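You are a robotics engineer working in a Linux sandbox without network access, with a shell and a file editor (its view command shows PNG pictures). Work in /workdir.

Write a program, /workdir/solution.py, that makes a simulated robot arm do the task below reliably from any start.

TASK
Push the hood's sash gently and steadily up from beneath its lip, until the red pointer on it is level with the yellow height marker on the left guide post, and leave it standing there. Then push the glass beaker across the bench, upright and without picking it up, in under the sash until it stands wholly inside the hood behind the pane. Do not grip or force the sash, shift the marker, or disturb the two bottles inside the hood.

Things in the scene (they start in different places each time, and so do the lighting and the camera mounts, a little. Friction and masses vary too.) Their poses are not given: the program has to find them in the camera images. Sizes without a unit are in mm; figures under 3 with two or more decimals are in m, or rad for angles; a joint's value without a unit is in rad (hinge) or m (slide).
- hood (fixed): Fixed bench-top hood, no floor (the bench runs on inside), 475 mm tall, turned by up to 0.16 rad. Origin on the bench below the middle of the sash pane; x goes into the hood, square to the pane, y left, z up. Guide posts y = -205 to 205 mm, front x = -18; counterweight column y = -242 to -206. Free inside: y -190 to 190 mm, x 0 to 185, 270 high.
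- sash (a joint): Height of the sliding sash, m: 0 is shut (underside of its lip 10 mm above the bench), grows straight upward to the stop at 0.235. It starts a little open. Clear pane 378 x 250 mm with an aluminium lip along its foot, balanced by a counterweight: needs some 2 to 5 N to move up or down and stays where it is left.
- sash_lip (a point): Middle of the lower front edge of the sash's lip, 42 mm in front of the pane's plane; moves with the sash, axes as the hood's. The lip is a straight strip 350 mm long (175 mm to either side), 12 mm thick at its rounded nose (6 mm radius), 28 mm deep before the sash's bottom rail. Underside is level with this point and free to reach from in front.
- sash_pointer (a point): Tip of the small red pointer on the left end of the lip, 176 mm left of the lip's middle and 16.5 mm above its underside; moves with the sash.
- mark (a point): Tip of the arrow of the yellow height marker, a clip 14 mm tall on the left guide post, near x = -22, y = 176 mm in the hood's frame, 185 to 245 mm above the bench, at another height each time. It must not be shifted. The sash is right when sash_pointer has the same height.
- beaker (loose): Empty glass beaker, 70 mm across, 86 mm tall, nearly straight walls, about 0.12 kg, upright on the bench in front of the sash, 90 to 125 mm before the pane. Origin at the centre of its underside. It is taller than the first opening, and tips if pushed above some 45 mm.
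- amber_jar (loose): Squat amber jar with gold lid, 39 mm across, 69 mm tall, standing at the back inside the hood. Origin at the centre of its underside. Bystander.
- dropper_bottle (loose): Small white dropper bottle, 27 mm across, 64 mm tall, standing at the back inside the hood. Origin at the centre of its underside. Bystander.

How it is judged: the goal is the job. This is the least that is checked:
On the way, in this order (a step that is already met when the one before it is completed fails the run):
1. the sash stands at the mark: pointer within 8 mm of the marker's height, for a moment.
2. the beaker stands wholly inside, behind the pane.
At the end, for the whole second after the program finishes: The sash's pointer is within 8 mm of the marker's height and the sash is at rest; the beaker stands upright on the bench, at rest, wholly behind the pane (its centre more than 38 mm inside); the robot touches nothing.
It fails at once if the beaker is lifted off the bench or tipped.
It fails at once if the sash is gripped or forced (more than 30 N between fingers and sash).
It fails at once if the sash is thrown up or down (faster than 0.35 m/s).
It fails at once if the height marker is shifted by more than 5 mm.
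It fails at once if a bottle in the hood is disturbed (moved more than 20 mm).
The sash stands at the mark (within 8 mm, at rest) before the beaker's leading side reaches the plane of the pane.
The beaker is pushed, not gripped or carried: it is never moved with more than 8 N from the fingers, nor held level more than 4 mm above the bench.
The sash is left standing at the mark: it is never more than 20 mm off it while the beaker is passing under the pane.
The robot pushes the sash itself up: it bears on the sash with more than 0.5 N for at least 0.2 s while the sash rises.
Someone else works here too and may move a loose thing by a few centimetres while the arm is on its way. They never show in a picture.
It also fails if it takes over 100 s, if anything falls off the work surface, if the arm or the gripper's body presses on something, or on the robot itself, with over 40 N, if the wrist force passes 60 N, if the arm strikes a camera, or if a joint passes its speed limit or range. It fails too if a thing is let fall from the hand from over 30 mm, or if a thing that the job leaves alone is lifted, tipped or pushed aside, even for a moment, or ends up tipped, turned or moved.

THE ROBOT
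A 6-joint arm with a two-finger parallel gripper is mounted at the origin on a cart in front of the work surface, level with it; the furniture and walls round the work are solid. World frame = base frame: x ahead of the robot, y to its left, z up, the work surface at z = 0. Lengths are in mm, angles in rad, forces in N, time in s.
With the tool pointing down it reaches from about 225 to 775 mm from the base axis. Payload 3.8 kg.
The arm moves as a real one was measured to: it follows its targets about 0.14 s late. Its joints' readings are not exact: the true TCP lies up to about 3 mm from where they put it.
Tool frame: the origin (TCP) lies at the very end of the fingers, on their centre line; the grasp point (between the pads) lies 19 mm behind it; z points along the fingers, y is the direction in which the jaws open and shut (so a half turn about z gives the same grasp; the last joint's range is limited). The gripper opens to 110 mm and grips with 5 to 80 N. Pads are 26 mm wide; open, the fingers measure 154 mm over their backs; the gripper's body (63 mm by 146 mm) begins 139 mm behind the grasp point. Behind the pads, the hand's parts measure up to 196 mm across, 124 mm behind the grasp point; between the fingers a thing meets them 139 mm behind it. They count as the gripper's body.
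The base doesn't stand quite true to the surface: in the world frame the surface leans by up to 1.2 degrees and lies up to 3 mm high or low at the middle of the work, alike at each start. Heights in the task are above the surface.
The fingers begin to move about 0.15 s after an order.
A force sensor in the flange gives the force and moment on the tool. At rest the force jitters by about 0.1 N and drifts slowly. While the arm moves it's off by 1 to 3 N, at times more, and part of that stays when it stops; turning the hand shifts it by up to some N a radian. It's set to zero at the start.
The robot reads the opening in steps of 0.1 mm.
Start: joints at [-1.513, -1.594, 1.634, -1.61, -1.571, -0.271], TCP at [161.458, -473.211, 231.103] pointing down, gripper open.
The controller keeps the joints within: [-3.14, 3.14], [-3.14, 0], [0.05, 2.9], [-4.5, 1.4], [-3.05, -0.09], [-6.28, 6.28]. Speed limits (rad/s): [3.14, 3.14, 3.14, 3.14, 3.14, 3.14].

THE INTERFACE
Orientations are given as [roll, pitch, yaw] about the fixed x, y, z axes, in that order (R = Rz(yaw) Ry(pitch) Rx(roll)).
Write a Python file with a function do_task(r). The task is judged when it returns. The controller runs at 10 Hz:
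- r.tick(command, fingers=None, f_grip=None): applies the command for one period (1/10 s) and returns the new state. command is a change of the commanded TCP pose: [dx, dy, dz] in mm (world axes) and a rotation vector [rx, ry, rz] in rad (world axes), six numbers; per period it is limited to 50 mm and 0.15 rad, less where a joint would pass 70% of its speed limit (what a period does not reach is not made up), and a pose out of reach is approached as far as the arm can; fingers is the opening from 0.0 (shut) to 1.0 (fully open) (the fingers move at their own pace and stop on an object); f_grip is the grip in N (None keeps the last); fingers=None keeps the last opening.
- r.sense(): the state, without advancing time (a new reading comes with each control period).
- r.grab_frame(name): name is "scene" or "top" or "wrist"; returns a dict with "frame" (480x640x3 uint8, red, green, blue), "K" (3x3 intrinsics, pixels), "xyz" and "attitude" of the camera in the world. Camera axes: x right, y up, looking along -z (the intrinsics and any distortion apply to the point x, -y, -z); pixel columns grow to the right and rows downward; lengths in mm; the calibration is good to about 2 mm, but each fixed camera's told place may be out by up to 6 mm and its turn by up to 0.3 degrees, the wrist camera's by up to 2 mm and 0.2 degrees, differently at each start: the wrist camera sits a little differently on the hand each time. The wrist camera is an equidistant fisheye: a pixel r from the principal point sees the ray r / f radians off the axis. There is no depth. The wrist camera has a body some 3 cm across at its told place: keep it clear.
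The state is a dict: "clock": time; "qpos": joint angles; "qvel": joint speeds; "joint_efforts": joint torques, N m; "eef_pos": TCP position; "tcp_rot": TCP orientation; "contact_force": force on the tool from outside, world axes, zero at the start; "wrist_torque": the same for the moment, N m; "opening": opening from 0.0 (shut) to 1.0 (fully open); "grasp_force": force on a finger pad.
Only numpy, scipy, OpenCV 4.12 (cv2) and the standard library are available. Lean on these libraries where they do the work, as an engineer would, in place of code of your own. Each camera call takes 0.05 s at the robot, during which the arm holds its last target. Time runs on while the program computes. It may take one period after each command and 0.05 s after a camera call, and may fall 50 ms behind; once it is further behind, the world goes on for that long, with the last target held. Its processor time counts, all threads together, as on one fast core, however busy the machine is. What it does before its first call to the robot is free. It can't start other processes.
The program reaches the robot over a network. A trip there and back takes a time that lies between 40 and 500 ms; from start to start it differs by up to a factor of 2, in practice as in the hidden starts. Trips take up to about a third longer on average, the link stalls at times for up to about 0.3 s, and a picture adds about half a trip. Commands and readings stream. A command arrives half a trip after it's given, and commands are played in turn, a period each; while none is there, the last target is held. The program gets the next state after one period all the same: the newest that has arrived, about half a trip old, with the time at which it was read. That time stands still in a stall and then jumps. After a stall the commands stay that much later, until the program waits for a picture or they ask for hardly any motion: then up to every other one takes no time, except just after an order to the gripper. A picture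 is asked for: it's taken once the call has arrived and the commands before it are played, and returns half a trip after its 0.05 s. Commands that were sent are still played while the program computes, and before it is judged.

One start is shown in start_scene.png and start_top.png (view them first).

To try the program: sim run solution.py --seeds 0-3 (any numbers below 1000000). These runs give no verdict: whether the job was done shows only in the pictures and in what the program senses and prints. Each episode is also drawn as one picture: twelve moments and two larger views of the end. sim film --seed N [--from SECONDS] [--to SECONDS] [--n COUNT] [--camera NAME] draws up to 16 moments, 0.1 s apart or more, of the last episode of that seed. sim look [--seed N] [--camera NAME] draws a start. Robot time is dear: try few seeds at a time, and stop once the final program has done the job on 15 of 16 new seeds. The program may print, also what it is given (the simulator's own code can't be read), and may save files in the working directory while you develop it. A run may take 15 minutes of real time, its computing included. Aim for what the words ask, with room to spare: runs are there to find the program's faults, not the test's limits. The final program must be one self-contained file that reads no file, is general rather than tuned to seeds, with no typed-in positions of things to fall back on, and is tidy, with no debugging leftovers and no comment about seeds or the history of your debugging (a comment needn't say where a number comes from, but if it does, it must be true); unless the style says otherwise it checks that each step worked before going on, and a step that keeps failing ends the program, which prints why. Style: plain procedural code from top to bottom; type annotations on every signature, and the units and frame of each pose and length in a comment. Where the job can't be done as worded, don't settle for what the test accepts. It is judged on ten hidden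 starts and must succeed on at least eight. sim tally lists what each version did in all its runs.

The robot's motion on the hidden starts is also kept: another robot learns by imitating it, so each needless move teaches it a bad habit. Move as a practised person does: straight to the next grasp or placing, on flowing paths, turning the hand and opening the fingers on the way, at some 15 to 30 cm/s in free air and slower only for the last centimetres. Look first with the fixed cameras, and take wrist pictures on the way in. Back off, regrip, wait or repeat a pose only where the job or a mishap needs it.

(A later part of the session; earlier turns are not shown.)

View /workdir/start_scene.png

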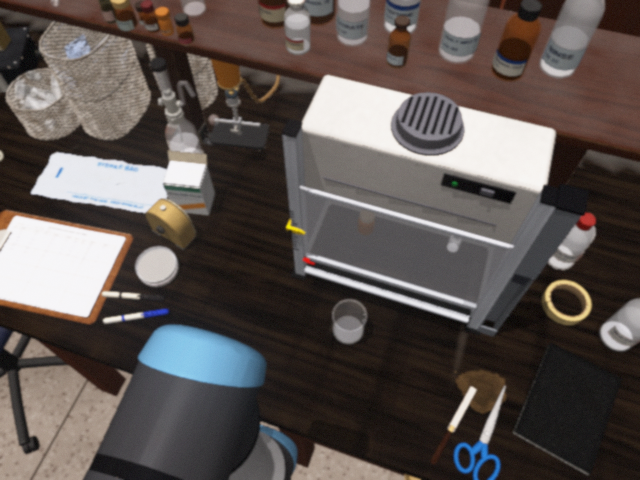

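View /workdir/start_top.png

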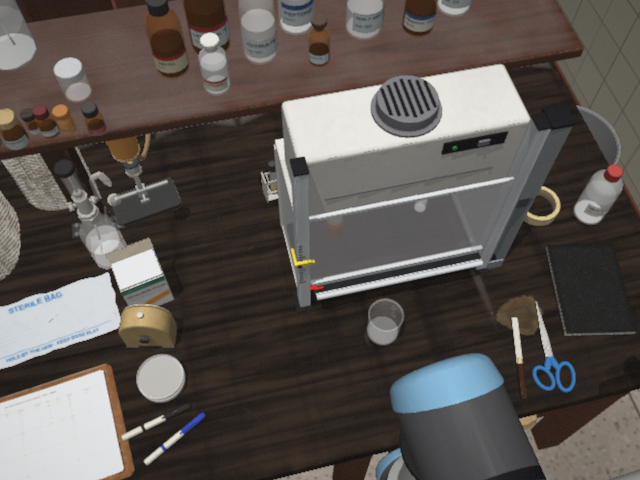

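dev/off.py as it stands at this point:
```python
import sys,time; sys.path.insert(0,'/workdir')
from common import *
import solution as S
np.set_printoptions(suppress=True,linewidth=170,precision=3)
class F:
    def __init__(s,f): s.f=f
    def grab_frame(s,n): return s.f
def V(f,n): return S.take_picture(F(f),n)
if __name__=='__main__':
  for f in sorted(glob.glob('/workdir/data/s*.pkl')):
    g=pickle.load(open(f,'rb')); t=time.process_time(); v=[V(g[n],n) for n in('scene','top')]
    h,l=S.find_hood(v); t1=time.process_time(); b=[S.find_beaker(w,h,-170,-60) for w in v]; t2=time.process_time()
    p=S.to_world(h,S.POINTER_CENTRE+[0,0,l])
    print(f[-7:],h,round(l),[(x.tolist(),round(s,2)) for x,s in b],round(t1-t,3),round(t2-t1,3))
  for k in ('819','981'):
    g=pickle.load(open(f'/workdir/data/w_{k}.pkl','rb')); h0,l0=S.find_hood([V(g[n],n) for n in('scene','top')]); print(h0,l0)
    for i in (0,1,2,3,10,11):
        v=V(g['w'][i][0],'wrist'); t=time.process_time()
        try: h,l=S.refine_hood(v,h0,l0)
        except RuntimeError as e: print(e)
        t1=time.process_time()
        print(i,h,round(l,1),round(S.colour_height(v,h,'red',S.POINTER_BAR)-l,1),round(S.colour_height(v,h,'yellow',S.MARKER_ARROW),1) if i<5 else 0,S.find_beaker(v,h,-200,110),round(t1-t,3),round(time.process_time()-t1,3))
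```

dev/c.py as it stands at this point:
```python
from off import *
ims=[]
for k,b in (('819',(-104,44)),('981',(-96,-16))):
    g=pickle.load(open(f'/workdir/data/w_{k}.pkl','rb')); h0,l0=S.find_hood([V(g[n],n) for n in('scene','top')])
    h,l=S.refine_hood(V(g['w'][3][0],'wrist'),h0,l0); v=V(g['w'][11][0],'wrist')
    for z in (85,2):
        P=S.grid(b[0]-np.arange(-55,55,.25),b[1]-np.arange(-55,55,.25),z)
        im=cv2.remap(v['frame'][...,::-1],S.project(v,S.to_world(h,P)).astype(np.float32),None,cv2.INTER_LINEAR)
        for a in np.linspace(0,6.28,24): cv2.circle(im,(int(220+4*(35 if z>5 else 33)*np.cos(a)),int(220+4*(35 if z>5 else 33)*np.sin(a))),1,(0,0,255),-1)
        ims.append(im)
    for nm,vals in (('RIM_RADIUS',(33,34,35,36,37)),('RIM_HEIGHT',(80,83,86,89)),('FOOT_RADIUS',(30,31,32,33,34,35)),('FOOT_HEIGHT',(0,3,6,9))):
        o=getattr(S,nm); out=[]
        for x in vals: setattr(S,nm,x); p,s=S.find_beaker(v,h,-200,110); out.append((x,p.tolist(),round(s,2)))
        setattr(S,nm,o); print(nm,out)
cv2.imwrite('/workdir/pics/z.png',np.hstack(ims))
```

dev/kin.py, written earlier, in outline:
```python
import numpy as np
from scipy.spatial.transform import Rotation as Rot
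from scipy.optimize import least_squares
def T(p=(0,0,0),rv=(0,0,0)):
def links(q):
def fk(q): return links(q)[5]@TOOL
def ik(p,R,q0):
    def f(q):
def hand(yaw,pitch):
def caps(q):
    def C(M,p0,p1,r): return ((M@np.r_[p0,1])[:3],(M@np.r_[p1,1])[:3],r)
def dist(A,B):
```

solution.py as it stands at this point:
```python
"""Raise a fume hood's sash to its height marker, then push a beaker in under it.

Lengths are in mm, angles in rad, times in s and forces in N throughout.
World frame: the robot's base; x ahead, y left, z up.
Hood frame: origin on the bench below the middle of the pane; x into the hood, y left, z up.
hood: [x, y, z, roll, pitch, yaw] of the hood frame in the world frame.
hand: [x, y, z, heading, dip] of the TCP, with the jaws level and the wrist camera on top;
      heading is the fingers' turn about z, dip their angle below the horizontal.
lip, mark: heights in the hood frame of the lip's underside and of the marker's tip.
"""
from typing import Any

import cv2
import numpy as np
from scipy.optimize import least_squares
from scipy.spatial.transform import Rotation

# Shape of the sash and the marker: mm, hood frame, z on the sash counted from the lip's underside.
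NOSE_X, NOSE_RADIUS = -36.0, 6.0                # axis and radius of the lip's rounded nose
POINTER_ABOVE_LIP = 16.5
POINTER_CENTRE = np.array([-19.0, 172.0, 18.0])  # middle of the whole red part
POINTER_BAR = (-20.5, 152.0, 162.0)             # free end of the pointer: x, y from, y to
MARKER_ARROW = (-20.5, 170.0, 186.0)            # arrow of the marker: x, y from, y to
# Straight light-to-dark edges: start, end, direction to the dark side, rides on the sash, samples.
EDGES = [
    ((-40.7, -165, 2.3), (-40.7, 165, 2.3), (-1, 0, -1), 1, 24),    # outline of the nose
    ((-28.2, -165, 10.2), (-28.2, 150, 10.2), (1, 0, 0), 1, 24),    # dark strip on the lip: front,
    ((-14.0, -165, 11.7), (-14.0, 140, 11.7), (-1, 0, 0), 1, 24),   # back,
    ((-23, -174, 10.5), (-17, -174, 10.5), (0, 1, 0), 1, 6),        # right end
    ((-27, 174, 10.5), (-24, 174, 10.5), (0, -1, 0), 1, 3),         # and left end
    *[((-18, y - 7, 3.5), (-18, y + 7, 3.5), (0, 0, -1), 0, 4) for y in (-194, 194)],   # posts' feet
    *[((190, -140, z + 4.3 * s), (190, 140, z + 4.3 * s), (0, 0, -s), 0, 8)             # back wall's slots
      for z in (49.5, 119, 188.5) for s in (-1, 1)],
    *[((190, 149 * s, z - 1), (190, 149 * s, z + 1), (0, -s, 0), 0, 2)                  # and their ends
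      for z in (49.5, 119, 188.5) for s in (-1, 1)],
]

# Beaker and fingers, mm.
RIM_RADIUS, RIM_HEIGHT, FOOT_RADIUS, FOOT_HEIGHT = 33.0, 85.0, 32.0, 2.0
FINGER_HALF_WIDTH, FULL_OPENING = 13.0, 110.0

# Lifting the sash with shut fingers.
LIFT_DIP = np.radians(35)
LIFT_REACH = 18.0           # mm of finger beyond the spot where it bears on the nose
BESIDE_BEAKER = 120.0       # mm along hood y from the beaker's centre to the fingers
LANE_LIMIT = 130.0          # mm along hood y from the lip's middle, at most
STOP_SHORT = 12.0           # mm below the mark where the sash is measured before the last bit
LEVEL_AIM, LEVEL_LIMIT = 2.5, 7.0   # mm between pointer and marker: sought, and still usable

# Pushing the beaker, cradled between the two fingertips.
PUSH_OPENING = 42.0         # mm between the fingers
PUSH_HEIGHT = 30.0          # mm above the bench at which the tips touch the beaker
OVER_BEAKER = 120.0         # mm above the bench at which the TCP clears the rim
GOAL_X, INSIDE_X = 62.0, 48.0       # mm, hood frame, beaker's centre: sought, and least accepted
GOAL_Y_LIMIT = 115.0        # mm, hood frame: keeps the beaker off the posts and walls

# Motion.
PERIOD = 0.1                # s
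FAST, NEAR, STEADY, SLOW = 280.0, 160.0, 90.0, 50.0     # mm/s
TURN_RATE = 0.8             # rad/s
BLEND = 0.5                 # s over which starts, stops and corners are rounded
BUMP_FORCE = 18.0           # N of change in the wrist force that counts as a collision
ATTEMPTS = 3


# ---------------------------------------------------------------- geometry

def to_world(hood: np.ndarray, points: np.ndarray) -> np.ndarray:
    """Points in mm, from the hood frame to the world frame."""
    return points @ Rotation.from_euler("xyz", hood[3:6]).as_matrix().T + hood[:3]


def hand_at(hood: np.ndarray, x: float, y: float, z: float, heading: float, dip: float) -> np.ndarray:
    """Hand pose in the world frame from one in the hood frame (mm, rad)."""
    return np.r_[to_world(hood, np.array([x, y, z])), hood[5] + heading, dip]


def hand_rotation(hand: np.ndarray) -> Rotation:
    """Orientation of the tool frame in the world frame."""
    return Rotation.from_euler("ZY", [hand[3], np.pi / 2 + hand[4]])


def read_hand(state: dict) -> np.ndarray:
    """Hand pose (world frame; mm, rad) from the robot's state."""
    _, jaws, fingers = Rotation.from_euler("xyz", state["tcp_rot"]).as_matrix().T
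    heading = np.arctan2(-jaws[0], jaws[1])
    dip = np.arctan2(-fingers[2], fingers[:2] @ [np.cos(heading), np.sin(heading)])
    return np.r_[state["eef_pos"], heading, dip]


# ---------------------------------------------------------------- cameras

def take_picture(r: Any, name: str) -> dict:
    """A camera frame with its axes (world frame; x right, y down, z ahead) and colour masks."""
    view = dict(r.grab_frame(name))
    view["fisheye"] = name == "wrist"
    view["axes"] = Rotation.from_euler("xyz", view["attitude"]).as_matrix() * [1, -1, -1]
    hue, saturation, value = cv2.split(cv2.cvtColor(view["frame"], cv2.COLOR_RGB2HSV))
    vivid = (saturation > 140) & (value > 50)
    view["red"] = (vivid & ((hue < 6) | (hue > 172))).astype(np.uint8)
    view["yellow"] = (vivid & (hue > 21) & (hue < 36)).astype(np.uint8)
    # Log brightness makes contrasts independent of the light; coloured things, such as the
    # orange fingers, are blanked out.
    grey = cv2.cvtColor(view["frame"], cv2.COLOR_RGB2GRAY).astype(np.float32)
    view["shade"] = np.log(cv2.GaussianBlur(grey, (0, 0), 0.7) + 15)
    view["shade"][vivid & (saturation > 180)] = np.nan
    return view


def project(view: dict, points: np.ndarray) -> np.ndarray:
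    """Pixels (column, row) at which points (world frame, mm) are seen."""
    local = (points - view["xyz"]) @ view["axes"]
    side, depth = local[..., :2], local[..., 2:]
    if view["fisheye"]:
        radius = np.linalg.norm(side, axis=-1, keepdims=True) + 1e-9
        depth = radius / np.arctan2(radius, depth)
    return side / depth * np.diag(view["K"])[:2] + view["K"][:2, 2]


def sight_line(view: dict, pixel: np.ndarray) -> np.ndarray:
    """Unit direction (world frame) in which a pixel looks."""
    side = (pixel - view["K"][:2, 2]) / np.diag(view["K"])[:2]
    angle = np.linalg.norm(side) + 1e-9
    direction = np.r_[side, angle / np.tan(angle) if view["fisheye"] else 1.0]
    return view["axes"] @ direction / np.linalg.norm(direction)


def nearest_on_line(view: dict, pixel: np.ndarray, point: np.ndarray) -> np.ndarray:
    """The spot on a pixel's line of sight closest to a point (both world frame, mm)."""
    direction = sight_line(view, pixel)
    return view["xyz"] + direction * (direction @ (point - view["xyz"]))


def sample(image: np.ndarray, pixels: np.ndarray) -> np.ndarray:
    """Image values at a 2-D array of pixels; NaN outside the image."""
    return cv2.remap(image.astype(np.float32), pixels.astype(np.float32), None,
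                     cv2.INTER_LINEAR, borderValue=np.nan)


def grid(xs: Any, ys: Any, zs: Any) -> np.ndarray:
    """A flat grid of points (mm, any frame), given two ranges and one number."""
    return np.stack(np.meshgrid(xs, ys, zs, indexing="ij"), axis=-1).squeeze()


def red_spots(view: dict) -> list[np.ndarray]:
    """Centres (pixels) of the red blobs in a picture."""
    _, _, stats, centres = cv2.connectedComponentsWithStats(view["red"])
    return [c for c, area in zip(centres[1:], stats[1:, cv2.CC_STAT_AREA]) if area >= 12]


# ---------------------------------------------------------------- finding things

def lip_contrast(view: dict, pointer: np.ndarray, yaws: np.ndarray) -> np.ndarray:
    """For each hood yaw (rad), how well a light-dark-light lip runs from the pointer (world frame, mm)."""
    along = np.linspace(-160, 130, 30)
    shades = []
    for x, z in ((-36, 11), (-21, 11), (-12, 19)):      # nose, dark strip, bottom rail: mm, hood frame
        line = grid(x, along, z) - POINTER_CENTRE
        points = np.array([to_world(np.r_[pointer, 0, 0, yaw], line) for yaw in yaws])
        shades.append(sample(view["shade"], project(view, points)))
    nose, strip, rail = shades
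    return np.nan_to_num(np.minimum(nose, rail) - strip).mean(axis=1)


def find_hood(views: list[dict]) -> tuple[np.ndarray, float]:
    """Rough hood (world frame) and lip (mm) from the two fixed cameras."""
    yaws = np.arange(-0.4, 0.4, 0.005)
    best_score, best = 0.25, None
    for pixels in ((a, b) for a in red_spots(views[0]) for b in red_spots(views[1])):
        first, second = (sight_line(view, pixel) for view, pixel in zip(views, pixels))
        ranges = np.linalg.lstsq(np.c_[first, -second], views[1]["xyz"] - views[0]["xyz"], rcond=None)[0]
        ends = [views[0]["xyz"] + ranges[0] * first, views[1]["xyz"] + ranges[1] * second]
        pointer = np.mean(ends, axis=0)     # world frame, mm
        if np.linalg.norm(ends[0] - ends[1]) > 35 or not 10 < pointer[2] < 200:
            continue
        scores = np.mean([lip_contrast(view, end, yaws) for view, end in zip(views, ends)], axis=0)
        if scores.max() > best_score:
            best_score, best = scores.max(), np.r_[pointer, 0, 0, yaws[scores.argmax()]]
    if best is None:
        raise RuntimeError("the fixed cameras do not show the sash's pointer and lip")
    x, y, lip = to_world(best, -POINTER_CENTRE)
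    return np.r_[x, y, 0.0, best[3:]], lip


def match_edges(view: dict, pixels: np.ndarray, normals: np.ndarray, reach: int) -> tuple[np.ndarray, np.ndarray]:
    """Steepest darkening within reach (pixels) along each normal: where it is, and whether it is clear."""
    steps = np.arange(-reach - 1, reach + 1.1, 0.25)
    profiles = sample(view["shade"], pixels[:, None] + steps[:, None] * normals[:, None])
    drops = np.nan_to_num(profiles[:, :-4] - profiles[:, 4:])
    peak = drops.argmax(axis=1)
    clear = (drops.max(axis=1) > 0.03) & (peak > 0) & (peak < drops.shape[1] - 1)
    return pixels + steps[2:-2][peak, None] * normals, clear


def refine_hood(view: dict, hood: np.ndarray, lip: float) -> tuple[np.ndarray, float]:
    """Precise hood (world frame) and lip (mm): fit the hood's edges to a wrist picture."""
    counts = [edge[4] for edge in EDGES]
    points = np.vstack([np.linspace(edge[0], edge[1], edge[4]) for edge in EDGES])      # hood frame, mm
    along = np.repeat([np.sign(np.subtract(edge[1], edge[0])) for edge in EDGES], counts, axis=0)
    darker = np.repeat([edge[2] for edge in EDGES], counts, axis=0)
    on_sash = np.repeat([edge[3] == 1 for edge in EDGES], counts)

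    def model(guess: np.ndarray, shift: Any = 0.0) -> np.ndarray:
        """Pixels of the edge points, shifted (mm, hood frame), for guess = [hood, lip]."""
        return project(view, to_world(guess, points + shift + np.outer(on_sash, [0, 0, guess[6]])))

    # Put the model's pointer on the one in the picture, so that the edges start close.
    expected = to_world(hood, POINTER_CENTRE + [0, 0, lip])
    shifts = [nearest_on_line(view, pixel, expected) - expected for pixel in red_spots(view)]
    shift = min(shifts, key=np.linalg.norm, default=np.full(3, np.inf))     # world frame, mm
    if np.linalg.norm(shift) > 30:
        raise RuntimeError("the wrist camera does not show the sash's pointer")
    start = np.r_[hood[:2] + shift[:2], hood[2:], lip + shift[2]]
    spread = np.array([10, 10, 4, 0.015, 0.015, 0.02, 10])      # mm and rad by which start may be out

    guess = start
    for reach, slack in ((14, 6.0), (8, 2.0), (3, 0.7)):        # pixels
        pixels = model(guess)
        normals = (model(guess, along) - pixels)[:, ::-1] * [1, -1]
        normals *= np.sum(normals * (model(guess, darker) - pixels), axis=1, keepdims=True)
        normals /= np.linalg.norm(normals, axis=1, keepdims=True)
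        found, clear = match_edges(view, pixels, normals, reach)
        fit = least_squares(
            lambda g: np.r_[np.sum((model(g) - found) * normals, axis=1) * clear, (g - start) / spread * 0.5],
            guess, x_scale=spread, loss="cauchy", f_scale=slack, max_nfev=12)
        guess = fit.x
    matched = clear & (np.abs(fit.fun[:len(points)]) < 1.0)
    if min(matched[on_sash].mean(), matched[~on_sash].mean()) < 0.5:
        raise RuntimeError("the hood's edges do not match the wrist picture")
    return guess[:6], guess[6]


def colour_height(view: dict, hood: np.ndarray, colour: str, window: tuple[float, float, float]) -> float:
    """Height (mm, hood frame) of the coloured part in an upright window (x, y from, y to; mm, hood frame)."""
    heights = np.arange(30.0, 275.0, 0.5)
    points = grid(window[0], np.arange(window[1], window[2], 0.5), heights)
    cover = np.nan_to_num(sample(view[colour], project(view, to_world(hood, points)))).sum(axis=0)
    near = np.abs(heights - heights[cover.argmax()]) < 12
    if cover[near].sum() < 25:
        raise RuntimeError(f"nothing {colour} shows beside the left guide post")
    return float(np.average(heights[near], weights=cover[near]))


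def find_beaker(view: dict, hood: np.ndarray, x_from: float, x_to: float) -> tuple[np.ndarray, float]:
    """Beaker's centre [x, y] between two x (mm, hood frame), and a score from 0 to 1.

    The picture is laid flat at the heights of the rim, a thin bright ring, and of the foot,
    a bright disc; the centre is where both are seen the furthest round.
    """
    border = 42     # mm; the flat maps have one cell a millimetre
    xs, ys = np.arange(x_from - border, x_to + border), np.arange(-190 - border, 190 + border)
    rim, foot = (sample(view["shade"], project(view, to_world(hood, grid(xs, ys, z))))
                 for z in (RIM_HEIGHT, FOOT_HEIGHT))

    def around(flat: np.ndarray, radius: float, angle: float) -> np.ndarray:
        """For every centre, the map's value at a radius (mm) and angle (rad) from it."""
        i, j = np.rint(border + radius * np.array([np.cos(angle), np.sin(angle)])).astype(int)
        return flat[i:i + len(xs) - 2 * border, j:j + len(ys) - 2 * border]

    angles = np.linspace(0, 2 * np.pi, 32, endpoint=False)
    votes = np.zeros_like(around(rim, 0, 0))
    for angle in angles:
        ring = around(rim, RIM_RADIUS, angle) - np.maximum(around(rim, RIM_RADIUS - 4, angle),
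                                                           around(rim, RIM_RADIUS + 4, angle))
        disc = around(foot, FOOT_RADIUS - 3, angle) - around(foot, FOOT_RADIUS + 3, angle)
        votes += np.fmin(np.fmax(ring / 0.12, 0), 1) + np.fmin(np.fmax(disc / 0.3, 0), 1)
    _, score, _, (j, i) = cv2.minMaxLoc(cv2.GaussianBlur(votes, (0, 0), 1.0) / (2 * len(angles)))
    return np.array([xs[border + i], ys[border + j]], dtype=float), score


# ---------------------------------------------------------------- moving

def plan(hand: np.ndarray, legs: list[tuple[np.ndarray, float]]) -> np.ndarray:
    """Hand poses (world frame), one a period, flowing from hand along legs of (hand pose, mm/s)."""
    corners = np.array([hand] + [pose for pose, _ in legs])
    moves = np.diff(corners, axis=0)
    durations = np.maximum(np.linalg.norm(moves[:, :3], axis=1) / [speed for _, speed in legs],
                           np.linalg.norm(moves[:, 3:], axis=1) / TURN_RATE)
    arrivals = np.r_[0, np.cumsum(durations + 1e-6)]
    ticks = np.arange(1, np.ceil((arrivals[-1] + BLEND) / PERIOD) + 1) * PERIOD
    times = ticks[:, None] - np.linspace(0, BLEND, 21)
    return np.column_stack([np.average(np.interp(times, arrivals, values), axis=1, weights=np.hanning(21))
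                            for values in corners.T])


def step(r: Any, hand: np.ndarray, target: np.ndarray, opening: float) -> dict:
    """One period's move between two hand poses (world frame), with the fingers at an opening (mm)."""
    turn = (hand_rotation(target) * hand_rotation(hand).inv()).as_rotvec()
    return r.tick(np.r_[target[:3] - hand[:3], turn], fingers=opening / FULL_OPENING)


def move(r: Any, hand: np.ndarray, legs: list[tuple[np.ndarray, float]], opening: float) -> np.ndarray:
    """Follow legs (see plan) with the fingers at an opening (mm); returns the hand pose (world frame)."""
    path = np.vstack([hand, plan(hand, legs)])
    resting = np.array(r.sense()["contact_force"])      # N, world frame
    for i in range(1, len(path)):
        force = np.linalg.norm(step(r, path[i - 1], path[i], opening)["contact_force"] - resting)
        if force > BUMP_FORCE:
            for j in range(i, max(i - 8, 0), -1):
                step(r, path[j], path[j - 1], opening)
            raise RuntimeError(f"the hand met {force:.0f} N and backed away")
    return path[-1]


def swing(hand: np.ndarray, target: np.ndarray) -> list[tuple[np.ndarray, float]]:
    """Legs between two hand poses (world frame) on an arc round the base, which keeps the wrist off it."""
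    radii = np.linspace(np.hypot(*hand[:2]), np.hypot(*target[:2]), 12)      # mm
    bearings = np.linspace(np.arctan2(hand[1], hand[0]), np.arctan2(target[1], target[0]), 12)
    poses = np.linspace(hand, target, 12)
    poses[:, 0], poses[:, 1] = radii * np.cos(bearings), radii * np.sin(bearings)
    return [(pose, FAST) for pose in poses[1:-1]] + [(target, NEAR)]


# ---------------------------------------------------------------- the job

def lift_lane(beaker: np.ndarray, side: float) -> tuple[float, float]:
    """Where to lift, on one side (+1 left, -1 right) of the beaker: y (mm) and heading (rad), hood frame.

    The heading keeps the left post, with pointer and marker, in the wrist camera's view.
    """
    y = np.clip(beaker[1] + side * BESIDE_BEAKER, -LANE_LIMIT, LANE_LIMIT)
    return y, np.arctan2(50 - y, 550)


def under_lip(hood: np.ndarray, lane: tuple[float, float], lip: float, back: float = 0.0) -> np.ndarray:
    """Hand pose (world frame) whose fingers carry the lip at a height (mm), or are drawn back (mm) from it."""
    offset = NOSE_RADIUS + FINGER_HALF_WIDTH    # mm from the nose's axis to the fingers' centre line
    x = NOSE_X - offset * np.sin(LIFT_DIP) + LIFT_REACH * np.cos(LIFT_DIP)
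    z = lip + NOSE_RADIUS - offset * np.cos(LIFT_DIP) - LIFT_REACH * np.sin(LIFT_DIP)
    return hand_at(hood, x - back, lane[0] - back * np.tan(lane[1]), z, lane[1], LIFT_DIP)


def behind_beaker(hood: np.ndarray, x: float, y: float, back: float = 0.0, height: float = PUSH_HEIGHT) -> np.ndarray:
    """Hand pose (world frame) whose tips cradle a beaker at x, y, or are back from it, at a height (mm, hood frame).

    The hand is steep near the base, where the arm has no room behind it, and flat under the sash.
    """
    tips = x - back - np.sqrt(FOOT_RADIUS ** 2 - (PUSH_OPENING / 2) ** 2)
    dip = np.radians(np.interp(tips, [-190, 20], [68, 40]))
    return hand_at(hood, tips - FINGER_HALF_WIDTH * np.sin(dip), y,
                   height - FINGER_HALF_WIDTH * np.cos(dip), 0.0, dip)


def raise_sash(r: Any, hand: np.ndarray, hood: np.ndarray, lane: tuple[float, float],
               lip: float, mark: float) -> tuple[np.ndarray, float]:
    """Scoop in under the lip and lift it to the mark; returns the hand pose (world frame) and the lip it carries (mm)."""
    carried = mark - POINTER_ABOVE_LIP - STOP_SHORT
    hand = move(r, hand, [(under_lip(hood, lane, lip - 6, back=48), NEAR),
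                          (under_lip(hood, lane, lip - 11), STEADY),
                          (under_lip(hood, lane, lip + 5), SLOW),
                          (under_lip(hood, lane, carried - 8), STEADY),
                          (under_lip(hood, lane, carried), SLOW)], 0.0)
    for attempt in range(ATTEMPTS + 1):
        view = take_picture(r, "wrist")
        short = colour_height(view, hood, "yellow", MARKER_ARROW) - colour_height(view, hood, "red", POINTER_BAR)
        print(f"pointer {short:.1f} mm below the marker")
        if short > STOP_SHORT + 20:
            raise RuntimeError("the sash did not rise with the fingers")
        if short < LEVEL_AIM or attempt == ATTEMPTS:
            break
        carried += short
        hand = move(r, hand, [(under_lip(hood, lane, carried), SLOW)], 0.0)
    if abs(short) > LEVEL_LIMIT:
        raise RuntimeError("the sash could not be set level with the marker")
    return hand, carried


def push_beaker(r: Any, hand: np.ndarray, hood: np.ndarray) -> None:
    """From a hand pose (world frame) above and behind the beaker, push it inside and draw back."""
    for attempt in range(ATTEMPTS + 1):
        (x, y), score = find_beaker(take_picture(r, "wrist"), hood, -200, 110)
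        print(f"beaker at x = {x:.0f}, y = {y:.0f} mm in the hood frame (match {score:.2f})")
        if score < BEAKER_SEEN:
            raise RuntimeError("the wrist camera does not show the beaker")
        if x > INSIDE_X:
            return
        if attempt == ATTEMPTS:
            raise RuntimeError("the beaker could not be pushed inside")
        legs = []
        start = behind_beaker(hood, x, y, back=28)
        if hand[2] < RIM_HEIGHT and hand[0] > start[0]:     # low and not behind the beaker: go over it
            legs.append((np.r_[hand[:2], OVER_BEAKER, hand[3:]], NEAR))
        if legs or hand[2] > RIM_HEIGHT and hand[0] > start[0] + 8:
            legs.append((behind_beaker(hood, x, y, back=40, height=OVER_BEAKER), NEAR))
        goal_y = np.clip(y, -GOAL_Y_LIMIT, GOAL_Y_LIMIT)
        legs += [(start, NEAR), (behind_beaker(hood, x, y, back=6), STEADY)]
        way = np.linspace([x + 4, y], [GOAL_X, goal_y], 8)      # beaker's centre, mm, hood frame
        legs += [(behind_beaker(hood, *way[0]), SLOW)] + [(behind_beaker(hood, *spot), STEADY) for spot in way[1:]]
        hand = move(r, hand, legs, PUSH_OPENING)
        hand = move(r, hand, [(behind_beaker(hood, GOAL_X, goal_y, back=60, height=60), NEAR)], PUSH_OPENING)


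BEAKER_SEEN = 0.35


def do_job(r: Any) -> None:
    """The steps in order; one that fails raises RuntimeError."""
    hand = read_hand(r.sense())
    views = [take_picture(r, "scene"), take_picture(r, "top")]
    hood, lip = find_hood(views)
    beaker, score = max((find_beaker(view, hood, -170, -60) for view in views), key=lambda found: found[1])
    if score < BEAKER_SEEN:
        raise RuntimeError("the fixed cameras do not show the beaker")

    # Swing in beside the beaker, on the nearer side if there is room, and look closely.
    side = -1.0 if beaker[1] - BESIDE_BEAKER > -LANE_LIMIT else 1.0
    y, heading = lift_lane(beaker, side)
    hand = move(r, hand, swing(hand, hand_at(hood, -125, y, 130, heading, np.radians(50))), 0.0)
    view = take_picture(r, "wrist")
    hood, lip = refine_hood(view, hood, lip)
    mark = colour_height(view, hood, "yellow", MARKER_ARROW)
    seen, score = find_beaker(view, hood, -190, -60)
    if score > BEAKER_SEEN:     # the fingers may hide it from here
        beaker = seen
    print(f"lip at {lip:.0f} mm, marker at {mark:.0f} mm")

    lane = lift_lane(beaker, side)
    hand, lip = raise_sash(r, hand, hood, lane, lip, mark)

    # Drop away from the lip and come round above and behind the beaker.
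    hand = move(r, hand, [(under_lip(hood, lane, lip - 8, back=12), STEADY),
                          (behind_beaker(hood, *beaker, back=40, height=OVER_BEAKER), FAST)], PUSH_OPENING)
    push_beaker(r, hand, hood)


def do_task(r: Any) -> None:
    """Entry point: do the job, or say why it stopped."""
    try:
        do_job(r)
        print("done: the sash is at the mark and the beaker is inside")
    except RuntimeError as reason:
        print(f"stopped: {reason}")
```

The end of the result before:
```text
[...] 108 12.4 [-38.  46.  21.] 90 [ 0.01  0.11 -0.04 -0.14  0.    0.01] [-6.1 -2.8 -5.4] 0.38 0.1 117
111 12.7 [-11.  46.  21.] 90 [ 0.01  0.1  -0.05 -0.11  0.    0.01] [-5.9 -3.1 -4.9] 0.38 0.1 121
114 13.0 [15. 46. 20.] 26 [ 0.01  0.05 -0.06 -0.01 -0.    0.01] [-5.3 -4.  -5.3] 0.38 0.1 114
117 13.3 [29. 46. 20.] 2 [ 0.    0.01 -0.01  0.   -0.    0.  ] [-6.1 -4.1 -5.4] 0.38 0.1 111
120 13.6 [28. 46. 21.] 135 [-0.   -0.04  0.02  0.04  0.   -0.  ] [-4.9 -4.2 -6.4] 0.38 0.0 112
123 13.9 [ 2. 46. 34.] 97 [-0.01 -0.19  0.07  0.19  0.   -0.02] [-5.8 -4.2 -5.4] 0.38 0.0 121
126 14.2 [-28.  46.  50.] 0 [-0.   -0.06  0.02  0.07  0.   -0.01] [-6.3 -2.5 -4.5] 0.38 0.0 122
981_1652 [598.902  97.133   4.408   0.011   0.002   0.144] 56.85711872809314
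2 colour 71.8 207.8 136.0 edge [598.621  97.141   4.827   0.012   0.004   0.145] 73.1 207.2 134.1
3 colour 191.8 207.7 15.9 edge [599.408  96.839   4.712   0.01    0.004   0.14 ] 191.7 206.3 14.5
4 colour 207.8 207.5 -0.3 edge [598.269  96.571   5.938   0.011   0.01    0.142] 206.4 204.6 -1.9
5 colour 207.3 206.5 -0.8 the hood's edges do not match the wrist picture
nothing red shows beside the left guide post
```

```bash
cd /workdir/dev; cat > c.py <<'E'
from off import *
rows=[]
for k in ('819_1836','981_1652'):
    T,P=pickle.load(open(f'/workdir/data/r_{k}.pkl','rb'))
    v=[V(f,n) for n,f,s,i in P]; h,l=S.find_hood(v[:2]); h,l=S.refine_hood(v[2],h,l); ims=[]
    for j in (2,3,4):
        w=v[j]; p=S.colour_height(w,h,'red',S.POINTER_BAR); h2,l2=h,p-17.5
        try: h2,l2=S.refine_hood(w,h,p-16.5)
        except RuntimeError: pass
        G=S.grid(-20.5,np.arange(215,145,-1/9),l2+16.5+np.arange(25,-20,-1/9)).transpose(1,0,2)
        im=cv2.remap(w['frame'][...,::-1],S.project(w,S.to_world(h2,G)).astype(np.float32),None,cv2.INTER_LINEAR)
        cv2.line(im,(0,225),(630,225),(0,255,0))
        for y in (152,162,170,186): cv2.line(im,((215-y)*9,0),((215-y)*9,400),(255,255,0))
        ims.append(im)
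    rows.append(np.hstack(ims))
cv2.imwrite('/workdir/pics/z.png',np.vstack(rows))
E
python3 c.py
```

View /workdir/pics/z.png

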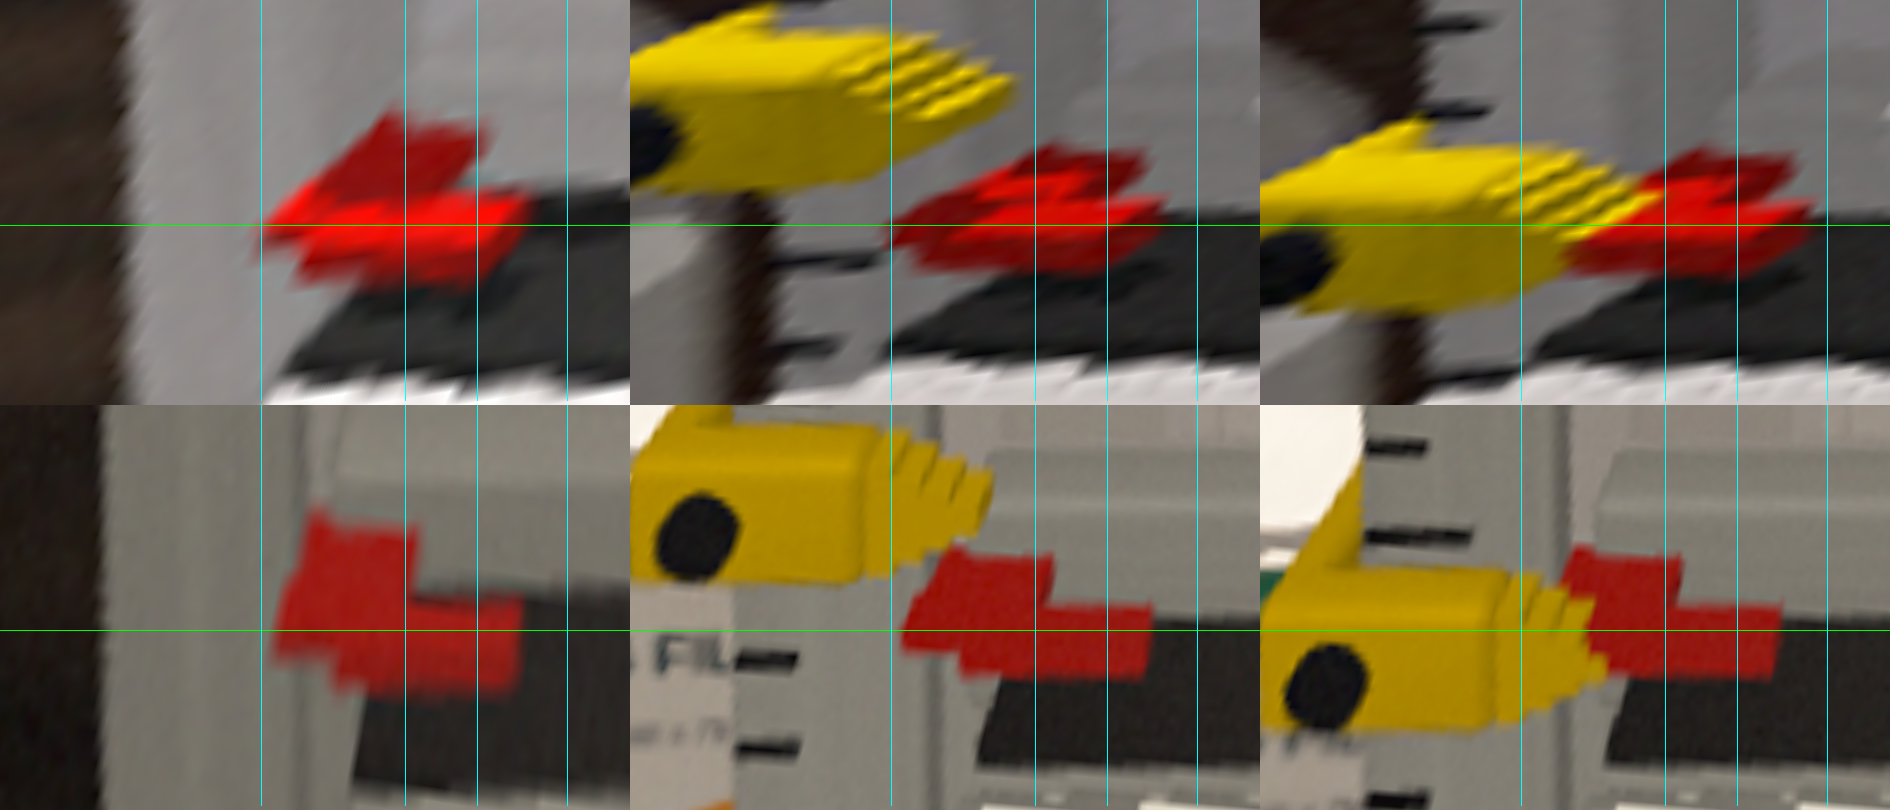

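```bash
cd /workdir; python3 - <<'E'
s=open('solution.py').read()
def rep(a,b):
    global s
    assert s.count(a)==1,(s.count(a),a); s=s.replace(a,b)
def between(a,b,new):
    global s
    i=s.index(a); j=s.index(b,i); s=s[:i]+new+s[j:]
between('POINTER_BAR =','# Straight light','''POINTER_BAR = (-24.0, 161.0, 170.0)             # front face of the pointer's bar: x, y from, y to
POINTER_BAR_BELOW_TIP = 2.5                     # to the bar's lower edge
MARKER_ARROW = (-20.5, 170.0, 186.0)            # middle plane of the marker's arrow: x, y from, y to
''')
between('def colour_height','def find_beaker','''def colour_profile(view: dict, hood: np.ndarray, colour: str,
                   window: tuple[float, float, float]) -> tuple[np.ndarray, np.ndarray]:
    """Heights round a coloured part in an upright window (x, y from, y to), and its width at each (mm, hood frame)."""
    cell = 0.5      # mm
    heights = np.arange(20.0, 275.0, cell)
    points = grid(window[0], np.arange(window[1], window[2], cell), heights)
    widths = np.nan_to_num(sample(view[colour], project(view, to_world(hood, points)))).sum(axis=0) * cell
    if widths.max() < 4:
        raise RuntimeError(f"nothing {colour} shows beside the left guide post")
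    near = np.abs(heights - heights[widths.argmax()]) < 14
    return heights[near], widths[near]


def marker_height(view: dict, hood: np.ndarray) -> float:
    """Height of the marker's tip (mm, hood frame): the middle of its symmetric arrow."""
    heights, widths = colour_profile(view, hood, "yellow", MARKER_ARROW)
    return float(np.average(heights, weights=widths))


def pointer_height(view: dict, hood: np.ndarray) -> float:
    """Height of the pointer's tip (mm, hood frame), from the lower edge of its bar; a bracket blurs the upper."""
    heights, widths = colour_profile(view, hood, "red", POINTER_BAR)
    return float(heights[widths > widths.max() / 2].min()) + POINTER_BAR_BELOW_TIP


''')
rep('colour_height(view, hood, "yellow", MARKER_ARROW) - colour_height(view, hood, "red", POINTER_BAR)','marker_height(view, hood) - pointer_height(view, hood)')
rep('colour_height(view, hood, "yellow", MARKER_ARROW)','marker_height(view, hood)')
between('def step(','def swing(','''def step(r: Any, hand: np.ndarray, target: np.ndarray, opening: float | None = None) -> dict:
    """One period's move between two hand poses (world frame); an opening (mm) sets the fingers."""
    turn = (hand_rotation(target) * hand_rotation(hand).inv()).as_rotvec()
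    return r.tick(np.r_[target[:3] - hand[:3], turn], fingers=None if opening is None else opening / FULL_OPENING)


def move(r: Any, hand: np.ndarray, legs: list[tuple[np.ndarray, float]], opening: float | None = None) -> np.ndarray:
    """Follow legs (see plan) and return the last hand pose (world frame).

    An opening (mm) is given to the fingers on the way, once they are clear of where they were.
    """
    path = np.vstack([hand, plan(hand, legs)])
    clear = np.argmax(np.linalg.norm(path[:, :3] - hand[:3], axis=1) > FINGERS_CLEAR)
    resting = np.array(r.sense()["contact_force"])      # N, world frame
    for i in range(1, len(path)):
        state = step(r, path[i - 1], path[i], opening if i == clear else None)
        force = np.linalg.norm(state["contact_force"] - resting)
        if force > BUMP_FORCE:
            for j in range(i, max(i - 8, 0), -1):
                step(r, path[j], path[j - 1])
            raise RuntimeError(f"the hand met {force:.0f} N and backed away")
    return path[-1]


''')
rep('BUMP_FORCE = 18.0 ','FINGERS_CLEAR = 60.0        # mm of travel before the fingers are opened or shut\nBUMP_FORCE = 20.0 ')
rep('\n\nBEAKER_SEEN = 0.35\n','')
rep('FINGER_HALF_WIDTH, FULL_OPENING = 13.0, 110.0\n','FINGER_HALF_WIDTH, FULL_OPENING = 13.0, 110.0\nBEAKER_SEEN = 0.35          # least score of find_beaker that is a beaker\n')
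rep('GOAL_X, INSIDE_X = 62.0, 48.0','GOAL_X, INSIDE_X = 65.0, 46.0')
between('def raise_sash','    for attempt in','''def raise_sash(r: Any, hand: np.ndarray, hood: np.ndarray, lane: tuple[float, float],
               lip: float, mark: float) -> tuple[np.ndarray, float]:
    """Scoop in under the lip and lift it to the mark; returns the hand pose (world frame) and the new lip (mm)."""
    entry = under_lip(hood, lane, lip - 4, back=48)
    entry[4] = (hand[4] + LIFT_DIP) / 2     # the hand flattens all the way in
    carried = mark - POINTER_ABOVE_LIP - STOP_SHORT
    hand = move(r, hand, [(entry, NEAR),
                          (under_lip(hood, lane, lip - 11), STEADY),
                          (under_lip(hood, lane, lip + 5), SLOW),
                          (under_lip(hood, lane, carried - 6), STEADY),
                          (under_lip(hood, lane, carried), SLOW)])
''')
rep('[(under_lip(hood, lane, carried), SLOW)], 0.0)','[(under_lip(hood, lane, carried), SLOW)])')
between('        legs = []\n','def do_job','''        legs = []
        start, above = behind_beaker(hood, x, y, back=28), behind_beaker(hood, x, y, back=28, height=OVER_BEAKER)
        if hand[0] > start[0] + 10:     # the beaker is beside or under the hand: get behind it over its rim
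            legs += [(np.r_[hand[:2], max(hand[2], above[2]), hand[3:]], NEAR), (above, NEAR)]
        goal_y = np.clip(y, -GOAL_Y_LIMIT, GOAL_Y_LIMIT)
        touch, *way = np.linspace([x + 4, y], [GOAL_X, goal_y], 8)      # beaker's centre, mm, hood frame
        legs += [(start, NEAR), (behind_beaker(hood, x, y, back=6), STEADY), (behind_beaker(hood, *touch), SLOW)]
        hand = move(r, hand, legs + [(behind_beaker(hood, *spot), STEADY) for spot in way])
        hand = move(r, hand, [(behind_beaker(hood, GOAL_X, goal_y, back=60, height=60), NEAR)])


''')
open('solution.py','w').write(s)
E
cd dev; cat > an.py <<'E'
from off import *
import kin
for k in sys.argv[1:]:
    T,P=pickle.load(open(f'/workdir/data/r_{k}.pkl','rb'))
    v=[V(f,n) for n,f,s,i in P]; h,l=S.find_hood(v[:2]); h,l=S.refine_hood(v[2],h,l); print(k,h,l)
    for j in (2,3,4,5,len(v)-2):
        w=v[j]
        try:
            p=S.pointer_height(w,h); m=S.marker_height(w,h); print(j,'colour',round(p,1),round(m,1),round(m-p,1),end=' ')
            h2,l2=S.refine_hood(w,h,p-16.5); m2=S.marker_height(w,h2); print('edge',round(l2+16.5,1),round(S.pointer_height(w,h2),1),round(m2,1),round(m2-l2-16.5,1))
        except RuntimeError as e: print(e)
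E
python3 an.py 819_1836 981_1652
cat > dry.py <<'E'
# offline dry run of the motion over the range of starts: joint speed, self-clearance, clearance to the beaker and lip
from off import *
import kin, io, contextlib
rng=np.random.default_rng(0)
def boxes(op):
    pts=[]
    for z in np.arange(0,-160,-6):
        w=min(-z*.3+1,22) if z>-115 else 43
        for x in ((-13,0,13) if z>-115 else (-20,0,20)):
            for y in (op/2,op/2+w/2,op/2+w): pts+=[(x,y,z),(x,-y,z)]
    n=len(pts)
    pts+=[(x,y,z) for x in (-31.5,31.5) for y in np.linspace(-73,73,12) for z in np.linspace(-143,-230,8)]
    pts+=[(-67+a,b,-221+c) for a in(-20,20) for b in(-20,20) for c in(-20,20)]
    return np.array(pts),n
class R:
    def __init__(s): s.p=kin.P0[:3,3].copy(); s.R=kin.P0[:3,:3].copy(); s.q=kin.Q0; s.op=110; s.L=[]; s.n=0
    def sense(s): return dict(eef_pos=s.p,tcp_rot=Rot.from_matrix(s.R).as_euler('xyz'),contact_force=np.zeros(3))
    def tick(s,c,fingers=None):
        s.p=s.p+c[:3]; s.R=Rot.from_rotvec(c[3:]).as_matrix()@s.R; q,e=kin.ik(s.p,s.R,s.q)
        if fingers is not None: s.op=fingers*110
        s.L.append((s.n,np.abs(q-s.q).max()/.314,kin.clear(q)[0],q,s.p,s.R,s.op,np.linalg.norm(c[3:]))); s.q=q; return s.sense()
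out=[]
for t in range(int(sys.argv[1])):
    U=lambda a,b: rng.choice([a,b,rng.uniform(a,b)])
    h=np.array([U(578,615),U(-75,110),0,0,0,U(-.16,.16)]); lip=U(52,88); m=U(185,245); b=np.array([U(-125,-90),U(-95,95)]); b2=b+[U(-35,0),U(-25,25)]
    r=R(); ph=iter([m-12,m]); fb=iter([b,b,b,b2,np.array([62,0])])
    def tp(r_,n): r.n+=1
    S.take_picture=tp; S.find_hood=lambda v:(h,lip); S.refine_hood=lambda v,a,c:(h,lip); S.marker_height=lambda v,a:m; S.pointer_height=lambda v,a:next(ph); S.find_beaker=lambda *a:(next(fb),.8)
    with contextlib.redirect_stdout(io.StringIO()): S.do_task(r)
    Rh=R_of(h[3:]); db=dl=zb=1e9
    for n,v,c,q,p,Rt,op,w in r.L:
        B,k=boxes(op); X=(B@Rt.T+p-h[:3])@Rh; zb=min(zb,X[:,2].min())
        if n<6: db=min(db,np.hypot(np.maximum(np.hypot(*(X[:,:2]-b).T)-35,0),np.maximum(X[:,2]-86,0)).min())
        else: dl=min(dl,np.hypot(np.maximum(-42-X[:,0],0),np.maximum(m-16.5-X[:,2],0)).min())
    i=max(r.L,key=lambda a:a[1]); j=min(r.L,key=lambda a:a[2]); Q=np.array([a[3] for a in r.L])
    out.append((i[1],i[0],j[2],j[0],Q[:,2].max(),Q[:,4].max(),db,dl,zb,max(a[7] for a in r.L),len(r.L)/10)); 
    if i[1]>.55 or j[2]<45: print(h[[0,1,5]],b,round(lip),round(m),np.array(out[-1]))
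print('speed seg selfclear seg q3 q5 beaker lip bench turn time'); print(np.max(out,0)); print(np.min(out,0))
E
python3 dry.py 80
```

```text
819_1836 [600.6   -53.5    -0.635   0.014   0.006  -0.152] 71.38005759417432
2 colour 88.5 238.7 150.2 edge 87.9 89.0 238.7 150.8
3 colour 226.5 239.5 13.0 edge 223.0 224.0 237.4 14.4
4 colour 239.0 240.2 1.2 the hood's edges do not match the wrist picture
nothing red shows beside the left guide post
7 colour 255.0 248.2 -6.8 the hood's edges do not match the wrist picture
981_1652 [598.902  97.133   4.408   0.011   0.002   0.144] 56.85711872809314
2 colour 74.0 207.8 133.8 edge 73.3 73.5 207.5 134.2
3 colour 194.0 207.7 13.7 edge 191.9 192.5 206.4 14.5
4 colour 210.0 207.5 -2.5 edge 206.4 207.0 204.6 -1.8
5 colour 208.5 206.5 -2.0 the hood's edges do not match the wrist picture
nothing yellow shows beside the left guide post
[579.499  38.659  -0.151] [-90.  95.] 53 185 [ 0.547  3.    23.484  3.     2.81  -1.224 32.972 23.554 10.083  0.08  13.2  ]
[615.     40.904   0.16 ] [-119.908  -95.   ] 88 185 [ 0.648  5.    70.797  3.     2.676 -1.036 30.805 23.554 10.083  0.08  13.2  ]
[602.712 110.      0.079] [-125.    -63.26] 83 185 [ 0.64   5.    81.618  6.     2.637 -1.289 30.747 23.554 10.083  0.08  13.3  ]
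[578.    -49.298  -0.16 ] [-90.  95.] 87 185 [ 0.525  3.    33.706  3.     2.777 -0.992 32.972 23.554 10.083  0.08  11.7  ]
[578.    77.4    0.16] [-90. -95.] 88 245 [ 0.534  3.    37.729  3.     2.768 -1.041 46.034 26.718 10.083  0.072 13.   ]
[578.   -75.    -0.16] [-125.   95.] 88 245 [ 0.506  3.    40.425  3.     2.758 -0.936 45.443 26.718 10.083  0.077 13.4  ]
[578.   110.    -0.16] [-90.     27.304] 56 245 [ 0.589  3.     5.406  3.     2.856 -1.04  46.225 26.718 10.083  0.08  14.   ]
[603.577 110.     -0.103] [-111.114  -95.   ] 79 185 [ 0.594  5.    69.924  6.     2.671 -1.391 31.752 23.554 10.083  0.08  13.6  ]
[581.009 110.     -0.076] [-90.     87.526] 88 245 [ 0.505  3.    43.058  3.     2.755 -1.274 46.142 26.718 10.083  0.075 13.6  ]
[578.   -75.    -0.16] [-125.   95.] 70 196 [ 0.515  3.    34.397  3.     2.776 -0.936 34.683 23.554 10.083  0.08  13.1  ]
[615.   110.     0.16] [-90. -95.] 52 201 [ 0.571  5.    74.337  3.     2.67  -1.113 37.75  23.554 10.083  0.079 13.8  ]
[578.    -75.     -0.073] [-93.66 -95.  ] 88 245 [ 0.536  3.    36.629  3.     2.77  -1.    45.928 26.718 10.083  0.073 13.1  ]
[605.939 110.     -0.16 ] [-101.319   29.811] 62 245 [ 0.485  3.    39.062  3.     2.767 -1.102 46.075 26.718 10.083  0.08  13.6  ]
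[578.244 -41.174   0.16 ] [-111.789  -51.125] 52 245 [ 0.608  3.    10.999  3.     2.84  -0.946 42.743 26.718 10.083  0.074 14.   ]
[578.   110.    -0.16] [-90.     -7.816] 52 185 [ 0.576  3.     2.136  3.     2.863 -0.858 33.906 23.554 10.083  0.08  12.6  ]
[578.    110.      0.024] [-108.344  -66.65 ] 64 185 [ 0.661  5.    62.969  6.     2.691 -1.367 31.972 23.554 10.083  0.08  13.9  ]
[578.     11.024  -0.16 ] [-110.46   95.  ] 88 245 [ 0.537  3.    29.085  3.     2.792 -1.151 45.876 26.718 10.083  0.076 13.3  ]
[578.   -75.     0.11] [-114.856  -95.   ] 52 245 [ 0.502  3.    35.161  3.     2.773 -0.805 28.978 26.718 10.083  0.08  13.9  ]
[578.   -75.     0.16] [-125.  -95.] 52 185 [ 0.573  5.    41.909  3.     2.754 -0.757 21.595 23.554 10.083  0.08  13.1  ]
[578.    -75.      0.115] [-125.  -95.] 52 185 [ 0.622  5.    35.661  3.     2.772 -0.801 21.595 23.554 10.083  0.08  13.4  ]
[578.   -75.    -0.16] [-125.   95.] 88 212 [ 0.506  3.    40.425  3.     2.758 -0.936 39.809 23.554 10.083  0.08  12.6  ]
[578.   110.    -0.16] [-90.     83.786] 58 185 [ 0.515  5.    36.724  3.     2.776 -1.4   33.12  23.554 10.083  0.08  12.9  ]
speed seg selfclear seg q3 q5 beaker lip bench turn time
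[ 0.661  5.    99.514  6.     2.863 -0.634 46.225 26.718 10.083  0.08  14.8  ]
[ 0.268  3.     2.136  3.     2.585 -1.533 21.595 23.554 10.083  0.072 11.7  ]
```

```bash
cd /workdir; python3 - <<'E'
s=open('solution.py').read()
def rep(a,b):
    global s
    assert s.count(a)==1,(s.count(a),a); s=s.replace(a,b)
rep('LIFT_DIP = np.radians(35)\n','LOOK_X, LOOK_Z, LOOK_DIP = -120.0, 155.0, np.radians(52)    # hood frame: lip and marker both in view\nLIFT_DIP = np.radians(40)\n')
rep('hand_at(hood, -125, y, 130, heading, np.radians(50))','hand_at(hood, LOOK_X, y, LOOK_Z, heading, LOOK_DIP)')
rep('entry[4] = (hand[4] + LIFT_DIP) / 2     # the hand flattens all the way in','entry[4] = LOOK_DIP - np.radians(4)     # flatten late: the wrist has no room near the base')
rep('TURN_RATE = 0.8 ','TURN_RATE = 0.6 ')
rep('FAST, NEAR, STEADY, SLOW = 280.0, 160.0, 90.0, 50.0     # mm/s','FAST, BRISK, NEAR, STEADY, SLOW = 280.0, 220.0, 160.0, 90.0, 50.0   # mm/s')
rep('height=OVER_BEAKER), FAST)]','height=OVER_BEAKER), BRISK)]')
open('solution.py','w').write(s)
s=open('dev/dry.py').read()
rep('    def tp(r_,n): r.n+=1\n','''    vis=[]
    def tp(r_,n):
        r.n+=1
        if r.n in (3,4):
            Rc=r.R@np.array([[0,-.97927,-.20256],[-1,0,0],[0,.20256,-.97927]]); w=dict(xyz=r.p+r.R@[-67,0,-221],axes=Rc*[1,-1,-1],fisheye=True,K=np.array([[371.6,0,326],[0,371.6,243.7],[0,0,1]]))
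            q=S.project(w,S.to_world(h,np.array([[-20,186,m+7],[-20,186,m-7]]+([[-20,-174,lip+10],[-20,185,lip+16]] if r.n==3 else [])))); vis.append([q[:,0].min(),q[:,1].min(),640-q[:,0].max()])
''')
rep("len(r.L)/10))","len(r.L)/10,*np.min(vis,0)))")
rep("turn time'","turn time u v uright'")
open('dev/dry.py','w').write(s)
E
cd dev; python3 dry.py 120
```

```text
[578.   110.    -0.16] [-90.     27.304] 56 245 [  0.403   3.     31.573   3.      2.783  -1.108  46.266  26.718  10.083   0.06   14.5    19.251  42.468 205.03 ]
[578.244 -41.174   0.16 ] [-111.789  -51.125] 52 245 [  0.419   3.     36.62    3.      2.77   -0.946  41.437  26.718  10.083   0.06   14.8   123.188  65.638  97.13 ]
[578.   110.    -0.16] [-90.     -7.816] 52 185 [  0.402   3.     28.659   3.      2.789  -0.947  34.863  23.554  10.083   0.06   13.3    14.971  77.822 235.712]
speed seg selfclear seg q3 q5 beaker lip bench turn time u v uright
[  0.501   6.    107.552   6.      2.789  -0.726  46.266  26.718  10.083   0.06   15.2   165.312 128.942 235.712]
[ 0.218  3.    28.659  3.     2.565 -1.548 21.363 23.554 10.083  0.047 12.3   14.971 41.584 73.331]
```

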